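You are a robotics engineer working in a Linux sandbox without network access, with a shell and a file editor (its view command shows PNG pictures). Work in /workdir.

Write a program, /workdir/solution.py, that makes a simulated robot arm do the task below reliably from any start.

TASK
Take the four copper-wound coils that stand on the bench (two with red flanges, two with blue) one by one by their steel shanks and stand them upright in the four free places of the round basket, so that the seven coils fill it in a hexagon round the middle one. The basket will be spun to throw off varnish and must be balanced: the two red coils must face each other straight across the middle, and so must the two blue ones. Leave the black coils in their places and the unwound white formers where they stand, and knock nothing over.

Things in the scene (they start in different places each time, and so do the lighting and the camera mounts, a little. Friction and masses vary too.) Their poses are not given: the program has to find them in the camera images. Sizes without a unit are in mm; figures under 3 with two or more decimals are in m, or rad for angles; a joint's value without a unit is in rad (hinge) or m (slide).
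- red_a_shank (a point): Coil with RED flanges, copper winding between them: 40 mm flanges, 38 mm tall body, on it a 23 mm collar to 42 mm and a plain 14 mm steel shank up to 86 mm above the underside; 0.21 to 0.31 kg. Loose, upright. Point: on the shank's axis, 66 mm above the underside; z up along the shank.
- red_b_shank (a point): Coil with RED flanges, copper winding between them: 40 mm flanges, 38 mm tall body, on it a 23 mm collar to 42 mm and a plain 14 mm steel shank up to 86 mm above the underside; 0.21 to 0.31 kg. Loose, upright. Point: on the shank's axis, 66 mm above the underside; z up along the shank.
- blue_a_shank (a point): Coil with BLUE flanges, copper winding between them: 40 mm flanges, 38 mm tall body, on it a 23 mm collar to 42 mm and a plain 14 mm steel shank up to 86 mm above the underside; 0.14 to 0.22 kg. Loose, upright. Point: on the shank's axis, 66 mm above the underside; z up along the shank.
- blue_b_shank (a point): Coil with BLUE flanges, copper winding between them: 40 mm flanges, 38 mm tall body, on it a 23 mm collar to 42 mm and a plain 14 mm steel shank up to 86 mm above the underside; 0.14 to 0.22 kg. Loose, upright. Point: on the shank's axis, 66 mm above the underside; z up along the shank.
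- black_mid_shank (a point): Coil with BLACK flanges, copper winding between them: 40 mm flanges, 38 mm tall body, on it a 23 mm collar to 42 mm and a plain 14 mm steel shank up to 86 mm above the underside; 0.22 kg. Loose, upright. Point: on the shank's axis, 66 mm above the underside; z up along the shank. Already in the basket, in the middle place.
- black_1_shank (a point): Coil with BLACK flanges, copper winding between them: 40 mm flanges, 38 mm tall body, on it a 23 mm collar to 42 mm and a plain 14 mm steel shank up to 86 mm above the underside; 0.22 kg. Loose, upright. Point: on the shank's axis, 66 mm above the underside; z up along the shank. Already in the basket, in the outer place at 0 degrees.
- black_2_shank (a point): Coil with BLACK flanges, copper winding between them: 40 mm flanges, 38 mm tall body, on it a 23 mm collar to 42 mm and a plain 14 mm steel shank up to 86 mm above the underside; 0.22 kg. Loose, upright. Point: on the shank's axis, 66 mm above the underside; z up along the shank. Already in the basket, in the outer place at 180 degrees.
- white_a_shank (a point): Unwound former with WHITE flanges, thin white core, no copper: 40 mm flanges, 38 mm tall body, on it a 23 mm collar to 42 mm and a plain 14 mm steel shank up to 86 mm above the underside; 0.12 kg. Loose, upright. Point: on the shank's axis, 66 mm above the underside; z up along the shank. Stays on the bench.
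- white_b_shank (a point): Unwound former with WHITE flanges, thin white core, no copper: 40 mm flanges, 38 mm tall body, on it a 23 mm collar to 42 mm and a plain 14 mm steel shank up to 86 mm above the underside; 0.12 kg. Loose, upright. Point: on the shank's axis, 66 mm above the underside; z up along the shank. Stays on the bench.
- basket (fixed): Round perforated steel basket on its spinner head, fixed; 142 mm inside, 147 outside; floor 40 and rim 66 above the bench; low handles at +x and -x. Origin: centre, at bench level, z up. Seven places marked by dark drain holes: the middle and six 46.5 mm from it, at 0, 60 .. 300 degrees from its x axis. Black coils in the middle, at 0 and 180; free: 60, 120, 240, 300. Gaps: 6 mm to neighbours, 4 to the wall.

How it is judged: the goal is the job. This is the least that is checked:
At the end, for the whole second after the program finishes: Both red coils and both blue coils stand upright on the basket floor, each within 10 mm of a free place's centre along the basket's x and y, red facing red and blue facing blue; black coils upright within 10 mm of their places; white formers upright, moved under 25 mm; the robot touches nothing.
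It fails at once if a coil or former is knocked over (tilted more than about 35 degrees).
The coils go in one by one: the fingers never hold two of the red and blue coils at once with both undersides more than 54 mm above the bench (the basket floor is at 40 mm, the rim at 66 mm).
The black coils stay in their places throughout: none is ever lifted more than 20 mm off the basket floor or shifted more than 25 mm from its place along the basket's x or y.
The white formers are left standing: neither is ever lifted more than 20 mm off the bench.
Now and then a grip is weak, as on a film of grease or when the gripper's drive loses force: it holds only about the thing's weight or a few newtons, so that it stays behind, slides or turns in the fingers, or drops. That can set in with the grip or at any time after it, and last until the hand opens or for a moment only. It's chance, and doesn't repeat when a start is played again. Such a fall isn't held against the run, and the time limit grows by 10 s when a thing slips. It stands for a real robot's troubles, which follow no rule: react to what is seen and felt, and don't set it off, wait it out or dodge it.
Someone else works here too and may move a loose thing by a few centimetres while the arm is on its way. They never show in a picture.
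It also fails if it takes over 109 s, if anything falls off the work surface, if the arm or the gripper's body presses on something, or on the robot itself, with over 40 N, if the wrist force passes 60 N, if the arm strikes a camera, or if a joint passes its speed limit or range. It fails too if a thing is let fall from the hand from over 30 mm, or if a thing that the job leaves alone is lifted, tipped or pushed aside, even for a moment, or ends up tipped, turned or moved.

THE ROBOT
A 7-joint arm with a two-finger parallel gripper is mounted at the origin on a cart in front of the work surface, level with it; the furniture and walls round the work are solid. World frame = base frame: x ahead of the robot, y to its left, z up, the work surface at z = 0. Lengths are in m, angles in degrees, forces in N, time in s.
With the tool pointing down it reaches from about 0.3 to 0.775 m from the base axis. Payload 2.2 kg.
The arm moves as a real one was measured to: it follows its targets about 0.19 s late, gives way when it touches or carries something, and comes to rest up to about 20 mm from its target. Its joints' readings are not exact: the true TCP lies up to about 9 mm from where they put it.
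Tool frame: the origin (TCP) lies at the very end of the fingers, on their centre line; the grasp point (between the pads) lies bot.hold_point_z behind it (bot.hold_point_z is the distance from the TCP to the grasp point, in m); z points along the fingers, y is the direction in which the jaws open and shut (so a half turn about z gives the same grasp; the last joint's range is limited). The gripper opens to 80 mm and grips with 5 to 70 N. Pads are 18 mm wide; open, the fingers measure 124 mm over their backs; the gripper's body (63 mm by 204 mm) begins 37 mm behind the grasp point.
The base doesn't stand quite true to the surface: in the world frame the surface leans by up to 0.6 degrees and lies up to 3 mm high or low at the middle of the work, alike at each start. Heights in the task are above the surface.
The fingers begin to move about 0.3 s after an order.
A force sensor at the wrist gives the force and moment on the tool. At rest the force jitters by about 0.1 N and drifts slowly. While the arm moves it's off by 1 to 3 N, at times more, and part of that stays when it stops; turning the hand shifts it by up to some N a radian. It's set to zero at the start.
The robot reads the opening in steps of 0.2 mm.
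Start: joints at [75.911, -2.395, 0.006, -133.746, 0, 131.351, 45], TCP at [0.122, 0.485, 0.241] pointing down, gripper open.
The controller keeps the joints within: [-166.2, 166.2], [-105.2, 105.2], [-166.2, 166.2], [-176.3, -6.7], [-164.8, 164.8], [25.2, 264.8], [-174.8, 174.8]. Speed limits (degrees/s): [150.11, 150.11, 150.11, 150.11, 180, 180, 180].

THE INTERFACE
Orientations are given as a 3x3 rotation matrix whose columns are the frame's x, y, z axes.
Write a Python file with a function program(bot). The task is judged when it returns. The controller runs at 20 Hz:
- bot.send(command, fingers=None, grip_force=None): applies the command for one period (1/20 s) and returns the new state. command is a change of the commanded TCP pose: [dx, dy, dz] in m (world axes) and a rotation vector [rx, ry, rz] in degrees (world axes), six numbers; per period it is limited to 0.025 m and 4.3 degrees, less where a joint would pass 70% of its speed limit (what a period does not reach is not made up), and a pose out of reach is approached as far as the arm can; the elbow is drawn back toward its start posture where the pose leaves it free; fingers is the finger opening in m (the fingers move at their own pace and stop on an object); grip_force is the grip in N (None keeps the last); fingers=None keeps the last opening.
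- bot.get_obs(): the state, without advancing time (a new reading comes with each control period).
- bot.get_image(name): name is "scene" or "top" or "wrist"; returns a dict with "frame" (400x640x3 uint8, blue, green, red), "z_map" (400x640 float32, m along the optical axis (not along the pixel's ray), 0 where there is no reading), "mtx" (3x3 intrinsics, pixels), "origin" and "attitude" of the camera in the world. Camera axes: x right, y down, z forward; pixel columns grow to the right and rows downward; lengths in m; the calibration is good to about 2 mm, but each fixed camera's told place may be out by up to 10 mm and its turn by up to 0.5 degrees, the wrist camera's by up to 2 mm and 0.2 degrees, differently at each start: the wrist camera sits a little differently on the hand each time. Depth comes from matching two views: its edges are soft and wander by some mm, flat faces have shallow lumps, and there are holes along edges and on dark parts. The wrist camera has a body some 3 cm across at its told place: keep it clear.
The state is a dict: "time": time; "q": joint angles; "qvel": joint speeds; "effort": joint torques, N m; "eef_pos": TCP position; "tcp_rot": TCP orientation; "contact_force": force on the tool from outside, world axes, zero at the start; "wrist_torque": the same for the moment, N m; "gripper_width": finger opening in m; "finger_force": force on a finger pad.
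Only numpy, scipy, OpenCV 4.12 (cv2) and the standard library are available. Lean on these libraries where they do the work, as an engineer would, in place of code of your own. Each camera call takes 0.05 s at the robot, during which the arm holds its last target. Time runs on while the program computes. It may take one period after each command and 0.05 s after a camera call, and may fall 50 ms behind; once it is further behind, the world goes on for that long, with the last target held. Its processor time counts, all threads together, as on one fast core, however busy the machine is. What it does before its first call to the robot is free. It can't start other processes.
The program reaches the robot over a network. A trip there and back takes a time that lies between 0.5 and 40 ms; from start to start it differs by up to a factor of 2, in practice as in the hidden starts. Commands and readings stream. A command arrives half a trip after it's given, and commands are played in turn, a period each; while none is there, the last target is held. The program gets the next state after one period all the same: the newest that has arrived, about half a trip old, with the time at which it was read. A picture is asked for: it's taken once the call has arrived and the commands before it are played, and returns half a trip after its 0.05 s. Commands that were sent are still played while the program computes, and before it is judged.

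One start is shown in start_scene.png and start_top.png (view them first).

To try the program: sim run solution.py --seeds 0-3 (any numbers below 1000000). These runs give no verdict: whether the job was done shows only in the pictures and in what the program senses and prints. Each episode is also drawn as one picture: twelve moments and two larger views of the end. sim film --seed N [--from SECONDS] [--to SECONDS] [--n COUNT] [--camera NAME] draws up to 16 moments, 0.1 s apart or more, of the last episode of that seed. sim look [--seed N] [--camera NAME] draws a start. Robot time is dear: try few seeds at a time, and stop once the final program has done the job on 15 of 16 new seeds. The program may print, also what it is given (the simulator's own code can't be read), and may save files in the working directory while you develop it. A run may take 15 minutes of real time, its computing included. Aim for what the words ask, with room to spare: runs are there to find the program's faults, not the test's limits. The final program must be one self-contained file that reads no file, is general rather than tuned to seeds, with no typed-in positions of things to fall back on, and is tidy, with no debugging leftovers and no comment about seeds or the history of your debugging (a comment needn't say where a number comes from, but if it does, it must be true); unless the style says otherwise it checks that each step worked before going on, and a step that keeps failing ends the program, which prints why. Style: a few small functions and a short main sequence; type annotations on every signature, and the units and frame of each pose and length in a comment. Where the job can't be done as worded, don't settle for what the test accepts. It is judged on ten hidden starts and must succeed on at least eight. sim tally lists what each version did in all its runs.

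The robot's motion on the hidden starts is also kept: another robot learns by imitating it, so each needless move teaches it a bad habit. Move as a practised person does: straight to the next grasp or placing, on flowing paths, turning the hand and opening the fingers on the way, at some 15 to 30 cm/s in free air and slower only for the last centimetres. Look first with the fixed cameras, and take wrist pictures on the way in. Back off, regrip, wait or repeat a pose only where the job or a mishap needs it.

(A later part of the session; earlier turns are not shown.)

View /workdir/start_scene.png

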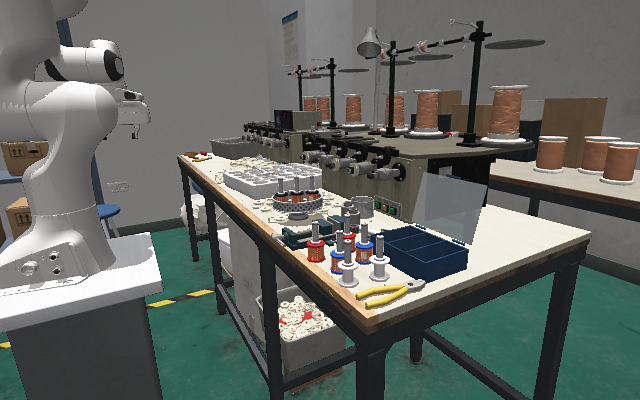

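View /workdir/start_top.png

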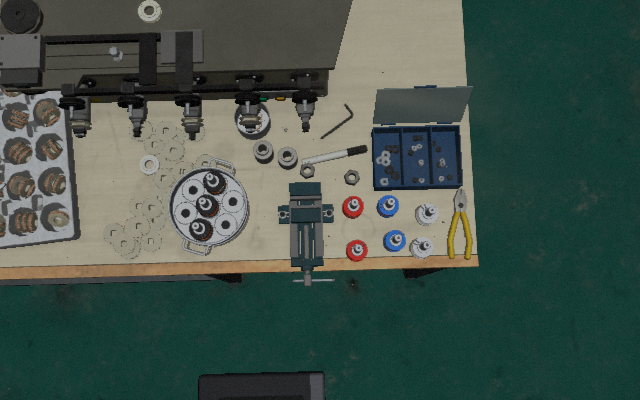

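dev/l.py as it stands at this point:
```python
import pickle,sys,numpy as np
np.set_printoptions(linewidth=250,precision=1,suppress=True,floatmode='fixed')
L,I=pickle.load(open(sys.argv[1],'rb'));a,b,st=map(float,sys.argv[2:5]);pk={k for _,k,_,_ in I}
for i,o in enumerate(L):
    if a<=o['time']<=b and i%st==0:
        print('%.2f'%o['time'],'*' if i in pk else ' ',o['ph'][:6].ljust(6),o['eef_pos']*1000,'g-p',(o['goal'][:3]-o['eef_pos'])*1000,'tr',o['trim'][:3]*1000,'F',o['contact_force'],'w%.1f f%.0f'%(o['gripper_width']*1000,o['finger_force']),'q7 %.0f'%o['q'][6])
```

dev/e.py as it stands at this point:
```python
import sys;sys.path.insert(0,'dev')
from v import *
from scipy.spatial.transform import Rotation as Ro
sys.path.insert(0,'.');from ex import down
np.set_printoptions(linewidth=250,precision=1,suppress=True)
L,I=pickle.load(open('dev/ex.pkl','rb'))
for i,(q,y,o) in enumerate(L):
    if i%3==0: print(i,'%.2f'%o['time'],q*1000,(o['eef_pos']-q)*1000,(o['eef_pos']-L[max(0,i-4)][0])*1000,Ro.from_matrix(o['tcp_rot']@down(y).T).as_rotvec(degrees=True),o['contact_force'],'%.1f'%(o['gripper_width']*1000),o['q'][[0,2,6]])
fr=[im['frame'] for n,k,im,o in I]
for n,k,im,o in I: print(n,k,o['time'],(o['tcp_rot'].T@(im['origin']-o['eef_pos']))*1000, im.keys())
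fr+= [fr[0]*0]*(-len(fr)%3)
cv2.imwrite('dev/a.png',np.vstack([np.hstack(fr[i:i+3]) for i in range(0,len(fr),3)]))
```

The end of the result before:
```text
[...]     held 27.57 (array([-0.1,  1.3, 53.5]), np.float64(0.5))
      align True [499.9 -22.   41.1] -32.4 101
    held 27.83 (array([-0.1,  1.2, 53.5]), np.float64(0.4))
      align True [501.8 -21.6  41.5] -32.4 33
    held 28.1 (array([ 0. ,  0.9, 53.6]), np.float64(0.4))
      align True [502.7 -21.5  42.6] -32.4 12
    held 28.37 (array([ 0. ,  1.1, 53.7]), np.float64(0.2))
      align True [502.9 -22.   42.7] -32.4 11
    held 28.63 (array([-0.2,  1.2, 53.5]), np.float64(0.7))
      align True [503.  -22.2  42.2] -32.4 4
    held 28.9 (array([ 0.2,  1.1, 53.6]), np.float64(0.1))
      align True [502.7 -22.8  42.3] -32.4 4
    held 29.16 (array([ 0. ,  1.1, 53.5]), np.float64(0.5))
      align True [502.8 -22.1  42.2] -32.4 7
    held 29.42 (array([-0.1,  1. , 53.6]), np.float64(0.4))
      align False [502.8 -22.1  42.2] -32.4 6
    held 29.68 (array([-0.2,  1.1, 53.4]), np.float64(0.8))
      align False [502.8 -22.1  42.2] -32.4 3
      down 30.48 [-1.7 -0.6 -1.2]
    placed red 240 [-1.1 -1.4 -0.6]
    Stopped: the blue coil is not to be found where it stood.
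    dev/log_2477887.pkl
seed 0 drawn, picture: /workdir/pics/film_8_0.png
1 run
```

```bash
cd /workdir; ls -la dev/log*; python3 - <<'E'
import pickle,glob
f=glob.glob('dev/log_*.pkl')[0]
u=pickle._Unpickler(open(f,'rb'))
try:u.load()
except Exception as e: print(repr(e))
st=u.metastack+[u.stack]
L=st[0][0]; I=[x for x in st[1] if isinstance(x,tuple) and len(x)==4]
print(len(L),len(I)); pickle.dump((L,I),open('dev/r0.pkl','wb'))
E
python3 dev/l.py dev/r0.pkl 2 21 2
```

View /workdir/pics/film_8_0.png

```text
-rw-r--r-- 1 agent agent 67108864 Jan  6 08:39 dev/log_2477887.pkl
EOFError()
667 37
2.07   reach  [382.7 134.9 191.4] g-p [ 147.0 -436.3  -82.7] tr [ 11.7 -16.5   1.2] F [-1.0 -1.5  0.1] w34.0 f0 q7 -91
2.17   reach  [398.6 111.3 189.7] g-p [ 131.1 -412.7  -81.1] tr [ 13.4 -16.8  -0.3] F [-1.7 -0.8  0.5] w34.0 f0 q7 -99
2.27   reach  [409.7  86.6 181.4] g-p [ 119.9 -388.1  -72.8] tr [ 13.6 -17.2  -2.7] F [-1.1 -0.3  2.2] w34.0 f0 q7 -105
2.37   reach  [417.8  63.1 165.0] g-p [ 111.8 -364.5  -56.4] tr [ 13.4 -17.6  -5.0] F [-2.2 -0.8  0.3] w34.0 f0 q7 -112
2.47   reach  [424.0  38.5 144.2] g-p [ 105.6 -339.9  -35.6] tr [ 13.3 -18.2  -7.4] F [-1.7 -0.2  0.1] w34.0 f0 q7 -118
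2.57   reach  [429.9  11.2 124.6] g-p [  99.7 -312.7  -16.0] tr [ 13.5 -19.0  -9.6] F [-2.0 -1.6 -0.1] w34.0 f0 q7 -123
2.67   reach  [437.5 -16.5 110.6] g-p [  92.1 -284.9   -2.0] tr [ 14.4 -20.1 -11.1] F [-1.9 -0.9 -1.1] w34.0 f0 q7 -125
2.77   reach  [447.2 -43.5 102.5] g-p [  82.5 -257.9    6.1] tr [ 15.4 -20.8 -10.0] F [-0.3  1.2 -2.2] w34.0 f0 q7 -126
2.87   reach  [458.9 -71.2 100.1] g-p [  70.7 -230.2    8.5] tr [ 15.7 -21.1  -7.7] F [-1.2 -1.4 -0.2] w34.0 f0 q7 -127
2.97   reach  [469.4 -98.7 101.5] g-p [  60.2 -202.8    7.1] tr [ 15.0 -20.8  -5.4] F [-0.7 -0.2  0.8] w34.0 f0 q7 -129
3.07   reach  [ 476.8 -124.4  104.4] g-p [  52.8 -177.0    4.2] tr [ 13.8 -20.2  -3.5] F [-1.5  0.1  0.3] w34.0 f0 q7 -131
3.17   reach  [ 482.7 -149.2  107.7] g-p [  47.0 -152.2    0.9] tr [ 12.9 -19.6  -2.4] F [-2.3 -0.7 -0.7] w34.0 f0 q7 -134
3.27   reach  [ 488.7 -174.1  110.8] g-p [  41.0 -127.4   -2.2] tr [ 12.7 -19.3  -2.4] F [-1.1 -0.7  0.9] w34.0 f0 q7 -137
3.43 * reach  [ 500.7 -215.6  113.0] g-p [ 29.0 -85.1  -2.9] tr [ 13.5 -19.3  -4.2] F [-1.2 -1.5  1.6] w34.0 f0 q7 -141
3.53   reach  [ 507.0 -236.5  111.6] g-p [ 22.8 -64.2  -1.5] tr [ 14.4 -19.9  -5.4] F [-1.2  0.0 -1.3] w34.0 f0 q7 -143
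3.70   reach  [ 521.8 -274.2  109.3] g-p [  7.9 -26.4   0.4] tr [ 15.5 -22.5  -5.9] F [-1.3 -1.6  0.5] w34.0 f0 q7 -145
3.86 * reach  [ 532.5 -305.1  106.6] g-p [-7.0 -4.1  4.5] tr [ 14.5 -20.6  -5.0] F [-0.7 -1.6  0.0] w34.0 f0 q7 -147
3.96   reach  [ 535.6 -317.2  104.6] g-p [-10.2   8.0   6.5] tr [ 13.5 -18.6  -4.4] F [-1.1 -1.3 -0.3] w34.0 f0 q7 -147
4.12   reach  [ 536.4 -322.7  103.3] g-p [-11.6  13.2   7.6] tr [ 11.6 -15.5  -3.0] F [-1.3 -1.2 -0.0] w34.0 f0 q7 -148
4.28 * reach  [ 536.1 -322.2  102.0] g-p [-11.4  12.8   8.7] tr [  9.6 -12.8  -1.5] F [-1.2 -0.7  0.3] w34.0 f0 q7 -148
4.38   reach  [ 536.1 -321.5  101.4] g-p [-11.4  12.1   9.3] tr [  8.2 -11.1  -0.4] F [-1.7 -0.4 -0.2] w34.0 f0 q7 -148
4.53   reach  [ 536.7 -321.0  102.7] g-p [-12.0  11.6   8.0] tr [ 5.9 -8.7  1.4] F [-1.4 -0.3 -0.4] w34.0 f0 q7 -148
4.69 * reach  [ 535.8 -320.6  105.1] g-p [-11.2  11.1   5.5] tr [ 3.4 -6.3  2.9] F [-1.8 -1.1  0.2] w34.0 f0 q7 -147
4.79   reach  [ 534.3 -319.5  106.4] g-p [-9.7  9.9  4.2] tr [ 1.8 -4.7  3.7] F [-1.5 -1.1 -0.2] w34.0 f0 q7 -146
4.95   reach  [ 531.0 -316.1  107.8] g-p [-6.4  6.5  2.9] tr [-0.7 -2.0  4.8] F [-1.2 -0.5 -0.1] w34.0 f0 q7 -145
5.12 * reach  [ 527.8 -312.8  109.3] g-p [-3.2  3.3  1.4] tr [-3.0  0.2  5.8] F [-1.9 -0.6 -0.1] w34.0 f0 q7 -145
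5.28   grasp  [ 525.6 -310.6  110.5] g-p [ -0.9   1.1 -52.0] tr [-4.0  1.2  6.1] F [-1.3 -0.9  0.2] w34.0 f0 q7 -144
5.38   grasp  [ 525.0 -309.4  108.5] g-p [ -0.3  -0.1 -50.0] tr [-4.2  1.4  4.6] F [-1.2 -0.6  0.7] w34.0 f0 q7 -144
5.48   grasp  [ 523.2 -307.2  101.4] g-p [  1.5  -2.3 -43.0] tr [-4.2  1.3  2.3] F [-1.8 -1.1  1.0] w34.0 f0 q7 -144
5.65   grasp  [ 519.7 -305.5   80.1] g-p [  5.1  -3.8 -21.7] tr [-3.5  0.5 -1.6] F [-2.1 -0.6  0.6] w34.0 f0 q7 -144
5.75   grasp  [ 517.8 -305.4   67.3] g-p [ 7.0 -3.9 -8.9] tr [-2.4 -0.3 -3.6] F [-1.4 -1.4  0.1] w34.0 f0 q7 -144
5.85   grasp  [ 516.8 -305.0   57.1] g-p [ 8.1 -4.3  1.3] tr [-0.5 -1.3 -4.4] F [-1.6 -0.8 -0.9] w34.0 f0 q7 -144
5.95   grasp  [ 518.0 -305.2   52.0] g-p [ 6.8 -4.1  6.4] tr [ 1.4 -2.4 -3.3] F [-1.1 -0.6 -0.5] w34.0 f0 q7 -143
6.05   grasp  [ 521.2 -306.6   52.1] g-p [ 3.7 -2.7  6.3] tr [ 2.8 -3.3 -1.6] F [-1.5 -0.6 -0.2] w34.0 f0 q7 -143
6.15   grasp  [ 524.4 -308.7   54.5] g-p [ 0.5 -0.6  3.9] tr [ 3.6 -3.9  0.2] F [-1.5 -0.6  0.3] w34.0 f0 q7 -143
6.25   grasp  [ 526.5 -310.7   56.3] g-p [-1.7  1.4  2.1] tr [ 3.6 -3.9  1.2] F [-1.7 -0.9  0.3] w34.0 f0 q7 -142
6.35   grasp  [ 527.1 -311.7   56.7] g-p [-2.2  2.4  1.7] tr [ 3.0 -3.4  1.8] F [-1.4 -0.7  0.4] w34.0 f0 q7 -142
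6.45   grasp  [ 526.9 -311.6   56.3] g-p [-2.0  2.3  2.1] tr [ 2.3 -2.7  2.4] F [-1.6 -0.5  0.0] w34.0 f0 q7 -142
6.55   grasp  [ 526.9 -311.1   55.7] g-p [-2.0  1.8  2.7] tr [ 1.7 -2.0  3.0] F [-1.8 -0.9  0.0] w28.6 f0 q7 -142
6.65   grasp  [ 527.0 -310.5   55.3] g-p [-2.1  1.2  3.1] tr [ 1.1 -1.6  3.9] F [-1.5 -0.7 -0.2] w19.1 f0 q7 -141
6.75   grasp  [ 527.0 -310.3   55.1] g-p [-2.1  1.0  3.3] tr [ 0.5 -1.2  4.8] F [-1.3 -0.5  0.0] w12.9 f45 q7 -141
6.85   carry  [ 526.9 -310.4   55.1] g-p [ -2.1   1.1 147.2] tr [-0.2 -0.9  5.8] F [-1.0 -0.7 -0.9] w12.9 f45 q7 -141
6.95   carry  [ 526.7 -310.4   55.3] g-p [ -1.9   1.1 147.0] tr [-0.8 -0.6  7.0] F [-1.6 -0.5 -2.6] w12.9 f45 q7 -141
7.05   carry  [ 526.1 -310.4   58.2] g-p [ -1.3   1.1 144.2] tr [-1.2 -0.3  9.2] F [-1.6 -1.1 -3.4] w12.9 f45 q7 -140
7.22 * carry  [ 527.0 -310.6   81.3] g-p [ -2.1   1.3 117.7] tr [-1.5 -0.1 13.2] F [-1.9  0.0 -3.3] w12.9 f45 q7 -140
7.32   carry  [ 528.9 -310.7  104.0] g-p [-4.0  1.5 95.0] tr [-1.7  0.0 15.6] F [-0.9 -0.2 -3.8] w12.9 f45 q7 -139
7.42   carry  [ 530.2 -310.7  133.9] g-p [-5.4  1.4 65.1] tr [-2.0  0.1 18.0] F [-2.5 -0.2 -2.5] w12.9 f45 q7 -139
7.52   carry  [ 530.9 -310.5  167.0] g-p [ 58.1 335.4  31.9] tr [-2.5  0.2 20.3] F [-0.9 -0.9 -1.4] w12.9 f45 q7 -138
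7.62   carry  [ 529.6 -309.5  194.2] g-p [ 59.4 334.3   4.8] tr [-3.8  0.6 22.0] F [-2.0 -1.2 -1.2] w12.9 f45 q7 -138
7.78 * carry  [ 529.7 -300.1  215.3] g-p [ 59.1 325.1 -16.4] tr [-4.6  2.5 19.2] F [-1.9 -1.1 -0.5] w12.9 f45 q7 -138
7.88   carry  [ 531.5 -286.6  214.2] g-p [ 57.3 311.7 -15.3] tr [-4.6  4.1 17.4] F [-2.0 -2.0 -0.8] w12.9 f45 q7 -138
8.03 * carry  [ 539.6 -244.0  204.6] g-p [ 49.3 268.9  -5.6] tr [-4.3  7.4 15.8] F [-1.7 -1.3 -3.7] w12.9 f45 q7 -142
8.13   carry  [ 545.6 -215.0  201.3] g-p [ 43.3 239.9  -2.3] tr [-4.1  9.8 15.2] F [-2.3 -2.5 -3.0] w12.9 f45 q7 -144
8.29 * carry  [ 555.6 -163.9  201.1] g-p [ 33.2 188.7  -2.2] tr [-4.2 13.5 14.7] F [ 0.3  0.1 -3.3] w12.9 f45 q7 -145
8.39   carry  [ 559.8 -135.2  202.5] g-p [ 29.0 160.0  -3.6] tr [-4.5 15.8 14.0] F [-1.5 -2.2 -1.0] w12.9 f45 q7 -145
8.55 * carry  [566.1 -88.7 203.2] g-p [ 22.6 113.5  -4.2] tr [-4.2 18.3 12.0] F [-1.0 -1.2 -2.7] w12.9 f45 q7 -142
8.65   carry  [568.6 -61.5 202.4] g-p [20.1 86.3 -3.4] tr [-3.6 19.0 10.8] F [-1.6 -4.2 -4.0] w12.9 f45 q7 -139
8.81 * carry  [571.8 -17.6 202.5] g-p [14.4 35.3 -4.0] tr [-0.8 19.2  9.2] F [-0.8  0.1 -3.2] w12.9 f45 q7 -133
8.91   carry  [572.7   5.3 202.7] g-p [13.4 12.5 -4.3] tr [ 1.2 18.2  8.4] F [-2.3 -1.5 -2.2] w12.9 f45 q7 -130
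9.07 * carry  [577.5  28.4 202.6] g-p [ 10.4 -10.6  -3.1] tr [ 3.5 15.4  7.3] F [-2.1 -0.4 -2.2] w12.9 f45 q7 -127
9.17   carry  [580.4  32.9 201.6] g-p [  7.5 -15.0  -2.1] tr [ 4.5 13.2  6.8] F [-1.5 -0.4 -2.5] w12.9 f45 q7 -127
9.33 * carry  [584.6  30.5 200.1] g-p [  3.1 -12.4 -50.0] tr [5.6 9.4 6.5] F [-1.2 -1.3 -2.7] w12.9 f45 q7 -127
9.43   carry  [585.9  28.2 198.9] g-p [  1.8 -10.1 -48.9] tr [6.1 7.1 6.0] F [-1.4 -1.1 -1.2] w12.9 f45 q7 -127
9.60 * carry  [588.9  24.6 187.3] g-p [ -1.4  -6.5 -37.5] tr [6.2 4.9 2.9] F [-0.3 -2.0 -0.5] w12.9 f45 q7 -127
9.70   carry  [590.3  23.2 174.1] g-p [ -2.9  -5.1 -24.4] tr [6.0 4.1 0.6] F [-1.2 -1.2 -1.7] w12.9 f45 q7 -127
9.87 * carry  [590.5  22.3 149.1] g-p [-3.3 -3.6  0.5] tr [ 4.7  2.2 -1.5] F [-1.9 -1.4 -3.6] w12.9 f45 q7 -127
9.97   carry  [590.2  21.7 140.7] g-p [-3.0 -3.0  8.9] tr [ 3.9  1.0 -0.1] F [-2.6 -1.0 -4.3] w12.9 f45 q7 -127
10.13 * carry  [590.9  20.0 140.0] g-p [-3.8 -0.7  9.5] tr [2.8 0.2 3.6] F [-1.3 -1.3 -3.0] w12.9 f45 q7 -127
10.23   carry  [591.5  19.9 141.9] g-p [-4.4 -0.6  7.6] tr [ 1.9 -0.1  5.8] F [-2.2 -1.1 -2.5] w12.9 f45 q7 -127
10.39 * carry  [592.6  20.7 146.2] g-p [-5.6 -1.5  3.2] tr [-0.4 -0.6  8.4] F [-1.5 -1.1 -2.7] w12.9 f45 q7 -127
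10.49   carry  [592.3  21.0 148.1] g-p [-5.3 -1.8  1.2] tr [-2.1 -1.1  9.3] F [-1.4 -1.5 -2.3] w12.9 f45 q7 -127
10.65 * carry  [589.5  19.9 148.9] g-p [-2.4 -0.8  0.5] tr [-4.0 -1.8  9.6] F [-1.4 -1.5 -2.0] w12.9 f45 q7 -127
10.75   carry  [587.9  19.0 148.7] g-p [-0.9  0.2  0.7] tr [-4.6 -1.9  9.8] F [-2.0 -1.5 -2.1] w12.9 f45 q7 -127
10.91 * lower  [587.2  18.1 148.4] g-p [ -0.2   1.2 -57.2] tr [-4.8 -1.6 10.2] F [-1.2 -1.4 -2.4] w12.9 f45 q7 -127
11.01   lower  [586.9  18.1 148.1] g-p [  0.1   1.2 -56.9] tr [-4.8 -1.3 10.1] F [-1.2 -1.3 -2.0] w12.9 f45 q7 -127
11.11   lower  [584.6  18.4 145.8] g-p [  2.4   0.9 -54.6] tr [-4.7 -1.0  8.2] F [-1.7 -1.8 -2.0] w12.9 f45 q7 -127
11.21   lower  [582.4  18.9 140.0] g-p [  4.6   0.5 -48.7] tr [-4.1 -0.8  5.9] F [-2.2 -0.5 -2.1] w12.9 f45 q7 -127
11.31   lower  [581.3  19.2 129.9] g-p [  5.7   0.1 -38.6] tr [-3.3 -0.7  3.7] F [-2.5 -0.2 15.1] w12.9 f45 q7 -127
11.41   let_go [584.1  19.8 124.6] g-p [ 2.8 -0.4  5.3] tr [-2.6 -0.8  1.4] F [-1.0 -2.1 -1.7] w12.9 f45 q7 -127
11.51   let_go [582.3  19.3 112.4] g-p [ 4.7  0.1 17.5] tr [-2.1 -0.8 -1.0] F [-1.4 -1.4 -3.6] w12.9 f45 q7 -127
11.61   let_go [580.1  18.6 100.3] g-p [ 6.9  0.7 29.6] tr [-0.6 -0.7 -2.4] F [-2.0 -1.6 -3.4] w12.9 f45 q7 -127
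11.71   let_go [580.1  18.4  96.4] g-p [ 6.8  1.0 33.5] tr [ 0.9 -0.5 -0.6] F [-2.4 -1.5 -1.5] w18.5 f0 q7 -127
11.81   let_go [586.0  18.6 103.0] g-p [ 0.9  0.7 55.5] tr [ 1.6 -0.4  1.7] F [-2.0 -1.7 -0.3] w21.6 f0 q7 -127
11.91   let_go [591.5  19.0 113.8] g-p [-4.5  0.4 44.6] tr [ 1.5 -0.3  4.1] F [-0.6 -1.5  0.2] w22.0 f0 q7 -127
12.01   let_go [592.9  18.9 127.6] g-p [-6.0  0.4 30.8] tr [ 0.8 -0.3  6.4] F [-1.6 -2.0 -1.2] w22.0 f0 q7 -127
12.17 * reach  [592.1  18.9 150.9] g-p [-5.2  0.4  7.6] tr [-0.9 -0.2  9.7] F [-1.5 -1.5  0.1] w22.0 f0 q7 -128
12.27   reach  [591.1  19.2 160.2] g-p [-120.2 -265.3  -11.7] tr [-2.4 -0.1 10.2] F [-2.0 -1.1  0.5] w22.0 f0 q7 -128
12.37   reach  [590.0  18.7 164.0] g-p [-119.2 -264.8  -15.6] tr [-3.6 -0.1  8.7] F [-1.4 -0.4  0.9] w22.0 f0 q7 -128
12.47   reach  [587.3  14.5 161.5] g-p [-116.4 -260.6  -13.0] tr [-4.6 -0.9  6.7] F [-1.6  1.0  0.9] w23.5 f0 q7 -128
12.57   reach  [580.6   3.1 155.2] g-p [-109.8 -249.2   -6.8] tr [-5.6 -2.4  5.2] F [-1.6  1.9  0.1] w31.5 f0 q7 -127
12.67   reach  [573.0 -16.0 148.7] g-p [-102.2 -230.0   -0.2] tr [-6.6 -4.5  4.6] F [-2.6 -0.6 -0.6] w33.8 f0 q7 -125
12.77   reach  [564.3 -42.0 144.3] g-p [ -93.5 -204.1    4.2] tr [-7.8 -6.6  4.8] F [-2.3 -0.6 -0.1] w34.0 f0 q7 -123
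12.87   reach  [553.3 -71.8 143.1] g-p [ -82.5 -174.3    5.4] tr [-9.3 -8.3  5.4] F [-1.9 -0.8 -0.5] w34.0 f0 q7 -122
12.97   reach  [ 540.7 -101.7  144.5] g-p [ -69.8 -144.3    4.0] tr [-11.0  -9.7   6.4] F [-0.4 -1.4  1.3] w34.0 f0 q7 -122
13.07   reach  [ 527.1 -129.6  147.1] g-p [ -56.3 -116.4  -35.5] tr [-13.1 -10.5   7.3] F [-0.6 -0.4  0.0] w34.0 f0 q7 -122
13.17   reach  [ 513.4 -154.7  148.8] g-p [-42.6 -91.3 -37.3] tr [-14.6 -10.6   7.4] F [-1.6 -1.0  1.5] w34.0 f0 q7 -123
13.32   reach  [ 491.8 -189.1  142.2] g-p [-15.4 -55.0 -32.0] tr [-14.8 -11.2   3.6] F [-1.1 -2.3  0.1] w34.0 f0 q7 -127
13.48 * reach  [ 474.3 -217.7  127.2] g-p [  1.2 -25.5 -17.7] tr [-13.6 -12.3   0.3] F [-3.3 -0.4 -0.1] w34.0 f0 q7 -133
13.58   reach  [ 465.8 -234.0  116.9] g-p [ 9.7 -9.2 -7.4] tr [-12.0 -12.9  -1.4] F [-1.9 -1.1 -0.4] w34.0 f0 q7 -136
13.75   reach  [ 459.0 -250.1  106.5] g-p [15.5  7.5  2.6] tr [ -8.2 -11.8  -1.4] F [-2.4 -1.4 -0.3] w34.0 f0 q7 -138
13.92 * reach  [ 462.9 -251.3  106.2] g-p [11.4  8.9  2.6] tr [-4.9 -9.6 -0.6] F [-2.0 -1.1 -0.1] w34.0 f0 q7 -138
14.02   reach  [ 465.5 -249.8  107.2] g-p [8.8 7.4 1.6] tr [-3.1 -8.2 -0.1] F [-1.9 -0.8  0.4] w34.0 f0 q7 -138
14.18   reach  [ 468.9 -246.9  108.3] g-p [5.2 4.4 0.6] tr [-0.0 -5.6  0.3] F [-1.6 -0.5  0.3] w34.0 f0 q7 -138
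14.35 * reach  [ 471.4 -244.7  109.1] g-p [ 2.9  2.1 -0.1] tr [ 2.0 -4.0  0.5] F [-1.4 -0.8  0.1] w34.0 f0 q7 -138
14.51   grasp  [ 472.9 -243.8  109.4] g-p [  1.4   1.4 -52.4] tr [ 2.9 -3.2  0.2] F [-1.4 -0.6  0.7] w34.0 f0 q7 -138
14.61   grasp  [ 472.6 -243.2  107.1] g-p [  1.7   0.8 -50.0] tr [ 3.3 -2.9 -1.1] F [-1.5 -1.2  1.2] w34.0 f0 q7 -138
14.71   grasp  [ 471.6 -242.1   99.4] g-p [  2.7  -0.3 -42.4] tr [ 3.8 -2.7 -3.4] F [-1.6 -0.9  1.0] w34.0 f0 q7 -137
14.87   grasp  [ 471.3 -240.5   77.2] g-p [  3.1  -1.9 -20.4] tr [ 4.5 -3.0 -7.2] F [-2.3 -1.0 -1.3] w34.0 f0 q7 -137
14.97   grasp  [ 471.6 -240.2   63.0] g-p [ 2.7 -2.2 -6.2] tr [ 5.2 -3.5 -9.3] F [-2.1 -0.5  0.3] w34.0 f0 q7 -137
15.07   grasp  [ 472.4 -240.6   51.7] g-p [ 1.9 -1.8  5.1] tr [ 6.0 -4.2 -9.1] F [-1.9 -0.2 -0.2] w34.0 f0 q7 -137
15.17   grasp  [ 473.8 -241.9   45.9] g-p [ 0.6 -0.5 10.9] tr [ 6.4 -4.6 -6.8] F [-2.1 -0.2 -0.8] w34.0 f0 q7 -137
15.27   grasp  [ 475.8 -243.8   46.2] g-p [-1.4  1.4 10.6] tr [ 6.5 -4.6 -4.4] F [-1.5 -0.7  0.0] w34.0 f0 q7 -137
15.37   grasp  [ 477.8 -245.4   47.8] g-p [-3.5  3.1  9.0] tr [ 6.0 -4.2 -2.1] F [-1.4 -1.0 -0.2] w34.0 f0 q7 -137
15.47   grasp  [ 478.8 -245.9   49.1] g-p [-4.5  3.5  7.7] tr [ 5.1 -3.4 -0.0] F [-1.6 -0.9 -0.1] w32.4 f0 q7 -137
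15.57   grasp  [ 479.8 -245.8   50.5] g-p [-5.4  3.4  6.3] tr [ 3.9 -2.6  1.9] F [-1.4 -0.9 -0.1] w23.9 f0 q7 -137
15.67   grasp  [ 480.8 -245.5   52.0] g-p [-6.4  3.1  4.8] tr [ 2.4 -1.7  3.5] F [-1.4 -1.2 -0.4] w14.1 f0 q7 -137
15.77   carry  [ 480.9 -245.1   52.5] g-p [ -6.6   2.7 150.0] tr [ 0.6 -0.8  4.7] F [-1.1 -0.8 -1.7] w12.7 f45 q7 -137
15.87   carry  [ 479.7 -244.4   52.1] g-p [ -5.4   2.1 150.4] tr [-1.3 -0.1  6.1] F [-1.4 -0.3 -2.5] w12.7 f45 q7 -137
15.97   carry  [ 478.6 -244.2   53.5] g-p [ -4.2   1.8 148.9] tr [-2.6  0.5  7.9] F [-1.5 -0.4 -3.3] w12.7 f45 q7 -136
16.07   carry  [ 478.1 -244.0   60.8] g-p [ -3.8   1.7 141.7] tr [-3.3  0.8 10.2] F [-1.2 -1.2 -3.6] w12.7 f45 q7 -136
16.23   carry  [ 479.8 -244.0   89.8] g-p [ -5.5   1.6 107.4] tr [-3.9  1.0 14.0] F [-0.7 -1.2 -3.1] w12.7 f45 q7 -136
16.32   carry  [ 480.4 -243.7  115.6] g-p [ 72.5 287.9  81.6] tr [-4.3  1.1 16.3] F [-0.3 -1.0 -3.4] w12.7 f45 q7 -135
16.43   carry  [ 480.0 -242.9  147.8] g-p [ 72.9 287.1  49.5] tr [-4.8  1.2 18.7] F [-2.6 -2.7 -1.4] w12.7 f45 q7 -135
16.52   carry  [ 479.1 -240.6  178.4] g-p [ 73.8 284.8  18.9] tr [-5.5  1.5 20.9] F [-2.0 -0.5 -0.1] w12.7 f45 q7 -135
16.68   carry  [ 480.8 -227.6  209.6] g-p [ 72.1 271.8 -12.3] tr [-5.6  4.8 19.1] F [-3.0 -1.6  0.3] w12.7 f45 q7 -135
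16.78   carry  [ 485.2 -209.5  214.1] g-p [ 67.8 253.8 -16.8] tr [-5.3  6.6 17.5] F [-2.7 -2.8 -0.1] w12.7 f45 q7 -136
16.94   carry  [ 496.2 -160.4  208.3] g-p [ 56.8 204.5 -11.0] tr [-4.6  9.6 15.3] F [-1.1 -1.0 -2.9] w12.7 f45 q7 -139
17.04   carry  [ 502.4 -130.9  206.0] g-p [ 50.7 175.0  -8.7] tr [-4.0 11.4 13.9] F [-1.8 -3.3 -1.0] w12.7 f45 q7 -141
17.20   carry  [512.2 -82.0 205.3] g-p [ 40.6 126.4  -8.0] tr [-2.2 13.7 11.5] F [-0.5 -0.9 -2.3] w12.7 f45 q7 -141
17.30   carry  [515.8 -56.8 204.6] g-p [ 37.1 101.2  -7.3] tr [-0.6 14.6  9.9] F [-3.5 -1.7 -2.0] w12.7 f45 q7 -141
17.47   carry  [525.2 -12.9 203.0] g-p [26.5 57.6 -6.4] tr [ 2.8 15.8  8.1] F [-1.1 -0.4 -2.7] w12.7 f45 q7 -137
17.57   carry  [532.0   9.4 202.1] g-p [19.7 35.3 -5.5] tr [ 4.9 16.4  7.2] F [-2.3  0.7 -3.7] w12.7 f45 q7 -133
17.73   carry  [544.9  44.1 200.0] g-p [ 8.0  0.2 -2.4] tr [ 8.1 15.2  5.3] F [-2.1  0.7 -2.2] w12.7 f45 q7 -129
17.83   carry  [550.7  54.7 198.0] g-p [  2.3 -10.3  -0.5] tr [ 8.8 12.9  4.8] F [-1.3  0.3 -1.8] w12.7 f45 q7 -127
18.00   carry  [556.8  56.8 195.3] g-p [ -2.7 -12.5 -47.7] tr [8.2 9.0 5.0] F [-1.5 -0.6 -1.8] w12.7 f45 q7 -127
18.10   carry  [557.2  53.9 192.4] g-p [ -3.0  -9.5 -44.8] tr [7.5 6.7 4.6] F [-2.3 -1.5 -1.5] w12.7 f45 q7 -127
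18.27   carry  [556.4  48.4 178.5] g-p [ -2.4  -4.1 -31.1] tr [6.9 5.0 1.1] F [-2.1 -1.8 -2.0] w12.7 f45 q7 -126
18.37   carry  [558.1  47.3 165.3] g-p [ -4.1  -3.0 -17.8] tr [ 6.5  4.5 -1.2] F [-1.1 -1.8 -0.4] w12.7 f45 q7 -126
18.52   carry  [558.1  47.9 143.7] g-p [-4.3 -3.1  3.6] tr [ 4.4  3.0 -3.0] F [-1.9 -1.5 -2.9] w12.7 f45 q7 -126
18.62   carry  [557.3  48.0 137.2] g-p [-3.6 -3.2 10.2] tr [ 3.3  2.0 -1.2] F [-2.0 -0.6 -3.8] w12.7 f45 q7 -126
18.78   carry  [557.5  47.0 137.3] g-p [-3.7 -1.6 10.1] tr [2.3 1.2 2.4] F [-1.8 -1.1 -1.9] w12.7 f45 q7 -126
18.88   carry  [558.3  46.7 139.3] g-p [-4.5 -1.3  8.0] tr [1.4 0.8 4.6] F [-1.4 -1.1 -2.0] w12.7 f45 q7 -126
19.04   carry  [559.2  46.7 143.8] g-p [-5.6 -1.3  3.4] tr [-1.0  0.1  7.3] F [-1.8 -1.5 -1.9] w12.7 f45 q7 -126
19.14   carry  [558.3  46.4 145.6] g-p [-4.7 -1.1  1.6] tr [-2.6 -0.3  8.2] F [-1.8 -1.5 -1.9] w12.7 f45 q7 -126
19.30   carry  [555.3  45.4 146.8] g-p [-1.8 -0.2  0.4] tr [-4.2 -0.6  8.6] F [-2.1 -1.3 -1.9] w12.7 f45 q7 -126
19.40   carry  [553.9  44.9 146.8] g-p [-0.4  0.3  0.3] tr [-4.6 -0.6  8.7] F [-1.9 -1.7 -2.4] w12.7 f45 q7 -126
19.56   lower  [553.2  44.4 146.5] g-p [  0.3   1.1 -56.3] tr [-4.5 -0.2  9.0] F [-1.3 -1.4 -1.7] w12.7 f45 q7 -126
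19.66   lower  [552.0  44.4 145.4] g-p [  1.5   1.0 -55.2] tr [-4.3  0.0  7.9] F [-1.7 -0.8 -1.5] w12.7 f45 q7 -126
19.76   lower  [550.3  44.6 141.4] g-p [  3.3   0.8 -51.2] tr [-3.9  0.3  5.6] F [-2.0 -1.5 -1.1] w12.7 f45 q7 -126
19.86   lower  [548.8  44.9 132.9] g-p [  4.7   0.5 -42.7] tr [-3.3  0.4  3.3] F [-2.2 -1.9 -1.9] w12.7 f45 q7 -126
19.96   lower  [548.0  45.2 121.1] g-p [  5.5   0.2 -30.9] tr [-2.4  0.5  1.0] F [-1.8 -1.7 -1.0] w12.7 f45 q7 -126
20.06   lower  [547.6  45.2 108.1] g-p [  6.0   0.3 -17.9] tr [-1.2  0.5 -1.0] F [-1.4 -1.6 -3.0] w12.7 f45 q7 -126
20.16   lower  [546.7  45.1  95.8] g-p [ 6.8  0.4 -5.6] tr [ 0.5  0.6 -2.5] F [-1.6 -2.3 -2.2] w12.7 f45 q7 -126
20.26   let_go [548.2  44.7  90.6] g-p [5.3 0.7 0.3] tr [ 2.6  0.7 -2.1] F [-1.5 -1.5 -0.1] w12.7 f45 q7 -126
20.36   let_go [550.5  44.7  90.6] g-p [3.0 0.7 0.2] tr [ 4.0  1.0 -1.6] F [-2.3 -1.5 -0.1] w12.7 f45 q7 -126
20.46   let_go [552.2  45.2  90.6] g-p [1.3 0.2 0.2] tr [ 4.8  1.1 -1.3] F [-2.1 -1.5  0.4] w12.7 f45 q7 -126
20.56   let_go [553.2  45.7  90.6] g-p [ 0.3 -0.3  0.2] tr [ 5.1  1.2 -1.2] F [-1.6 -1.3 -0.0] w14.3 f0 q7 -126
20.66   let_go [553.7  46.0  90.4] g-p [-0.2 -0.6 62.1] tr [ 5.1  1.1 -1.0] F [-1.6 -1.3 -0.2] w20.7 f0 q7 -126
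20.76   let_go [554.0  46.0  90.2] g-p [-0.5 -0.6 62.3] tr [ 5.0  0.9 -0.9] F [-1.5 -1.3 -0.4] w21.8 f0 q7 -126
20.86   let_go [555.3  46.0  91.1] g-p [-1.8 -0.5 61.5] tr [4.8 0.7 0.0] F [-1.8 -1.7 -0.2] w22.0 f0 q7 -126
20.96   let_go [558.1  46.0  95.2] g-p [-4.6 -0.6 57.3] tr [4.3 0.6 2.4] F [-1.5 -1.6 -1.3] w22.0 f0 q7 -126
```

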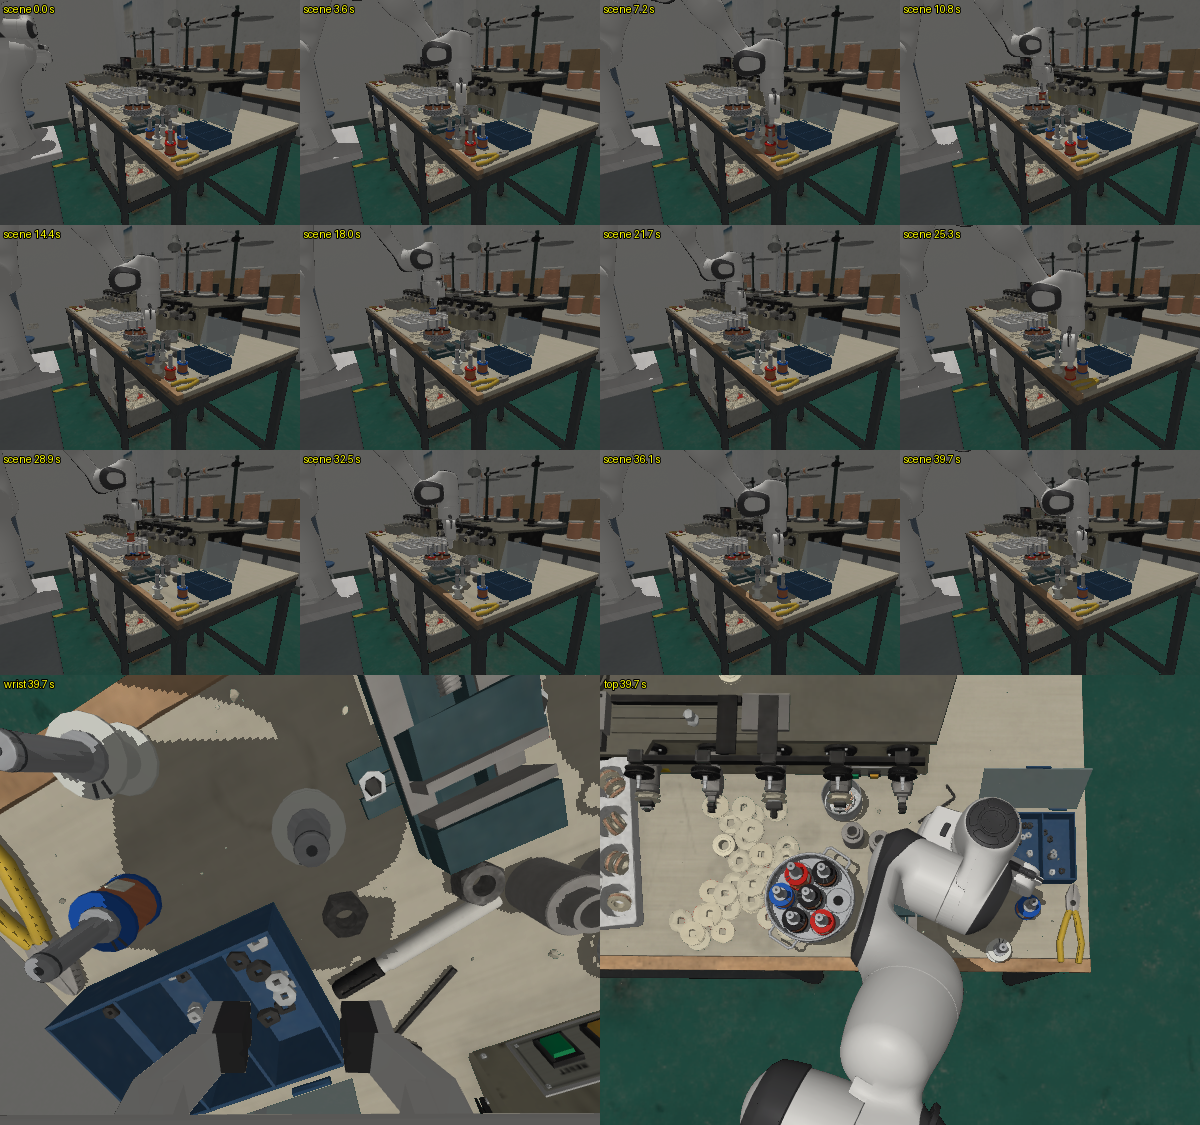

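```bash
cd /workdir; rm dev/log_*; cat > dev/id.py <<'E'
import pickle,sys,numpy as np,cv2
from scipy.spatial.transform import Rotation as Ro
np.set_printoptions(linewidth=250,precision=3,suppress=True)
DH=[(0,.333,0),(0,0,-90),(0,.316,90),(.0825,0,90),(-.0825,.384,-90),(0,0,90),(.088,.107+.1034+.0088,90)]
def fk(q):
    T=np.eye(4);zs=[];ps=[]
    for i,((a,d,al),t) in enumerate(zip(DH,q)):
        if i==6:t=t-np.pi/4
        ca,sa,c,s=np.cos(np.radians(al)),np.sin(np.radians(al)),np.cos(t),np.sin(t)
        T=T@np.array([[c,-s,0,a],[s*ca,c*ca,-sa,-d*sa],[s*sa,c*sa,ca,d*ca],[0,0,0,1]]);zs.append(T[:3,2]);ps.append(T[:3,3])
    zs=np.array(zs);return T[:3,3],T[:3,:3],np.vstack([np.cross(zs,T[:3,3]-np.array(ps)).T,zs.T])
Q0=np.radians([75.911,-2.395,0.006,-133.746,0,131.351,45])
def ik(q,p,R,k):
    J=fk(q)[2];q=q+k*(np.eye(7)-np.linalg.pinv(J)@J)@(Q0-q)
    for _ in range(2):
        pp,RR,J=fk(q);q=q+np.linalg.pinv(J)@np.r_[p-pp,Ro.from_matrix(R@RR.T).as_rotvec()]
    return q
def load():
    out=[]
    L,_=pickle.load(open('dev/ex.pkl','rb'));pp=np.array([.122,.485,.241]);yy=75.911;C=[]
    for q,y,o in L: C.append(np.r_[q-pp,0,0,y-yy]);pp,yy=q,y
    out.append((np.array(C),[o for _,_,o in L]))
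    L,_=pickle.load(open('dev/r0.pkl','rb'));out.append((np.array([o['cmd'] for o in L]),L))
    return out
def cmdq(C,k):
    p,R,_=fk(Q0);q=Q0;Q=[]
    for c in C:
        p=p+c[:3];R=Ro.from_rotvec(c[3:],degrees=True).as_matrix()@R;q=ik(q,p,R,k);Q.append(q)
    return np.array(Q)
def plot(rows,fn,W=1900,H=200):
    img=np.full((H*len(rows),W,3),255,'u1')
    for i,(t,ys,lim) in enumerate(rows):
        cv2.line(img,(0,i*H+H//2),(W,i*H+H//2),(180,)*3);cv2.line(img,(0,i*H),(W,i*H),(0,)*3)
        for s in range(int(t[0])+1,int(t[-1])+1):
            x=int((s-t[0])/(t[-1]-t[0])*W);cv2.line(img,(x,i*H),(x,i*H+H),(230,)*3);cv2.putText(img,str(s),(x,i*H+12),0,.4,(0,0,0))
        for y,c in zip(ys,[(0,0,220),(0,150,0),(220,0,0),(0,0,0)]):
            cv2.polylines(img,[np.c_[(t-t[0])/(t[-1]-t[0])*W,i*H+H/2-np.clip(y/lim,-1,1)*H/2].astype('i4')],False,c,1,cv2.LINE_AA)
    cv2.imwrite(fn,img)
if __name__=='__main__':
  D=load()
  for C,O in D:
    q=np.radians([o['q'] for o in O]);t=np.array([o['time'] for o in O])
    print(fk(q[100])[0]-O[100]['eef_pos'],Ro.from_matrix(fk(q[100])[1]@O[100]['tcp_rot'].T).as_rotvec())
    for k in (.01,.015,.02,.025,.03,.05):
        Q=cmdq(C,k);E=np.array([np.interp(t-.14,t,Q[:,j]) for j in range(7)]).T-q;print(k,np.degrees(E.std(0)))
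E
python3 dev/id.py
```

```text
[ 0. -0.  0.] [0. 0. 0.]
0.01 [7.326 2.128 7.215 1.237 4.807 0.888 2.842]
0.015 [6.666 1.881 6.53  1.224 3.909 0.823 2.269]
0.02 [6.453 1.737 6.27  1.216 3.442 0.796 1.938]
0.025 [6.472 1.645 6.245 1.211 3.193 0.783 1.736]
0.03 [6.594 1.582 6.334 1.208 3.058 0.776 1.608]
0.05 [7.218 1.454 6.897 1.201 2.919 0.766 1.398]
[-0. -0.  0.] [0. 0. 0.]
0.01 [3.869 2.471 3.57  1.91  3.456 1.778 2.2  ]
0.015 [4.72  2.397 4.482 1.899 3.146 1.689 2.12 ]
0.02 [6.025 2.359 5.829 1.891 3.348 1.647 2.335]
0.025 [7.207 2.333 7.028 1.885 3.693 1.622 2.609]
0.03 [8.207 2.313 8.033 1.879 4.037 1.605 2.862]
0.05 [10.857  2.258 10.683  1.861  4.979  1.572  3.512]
```

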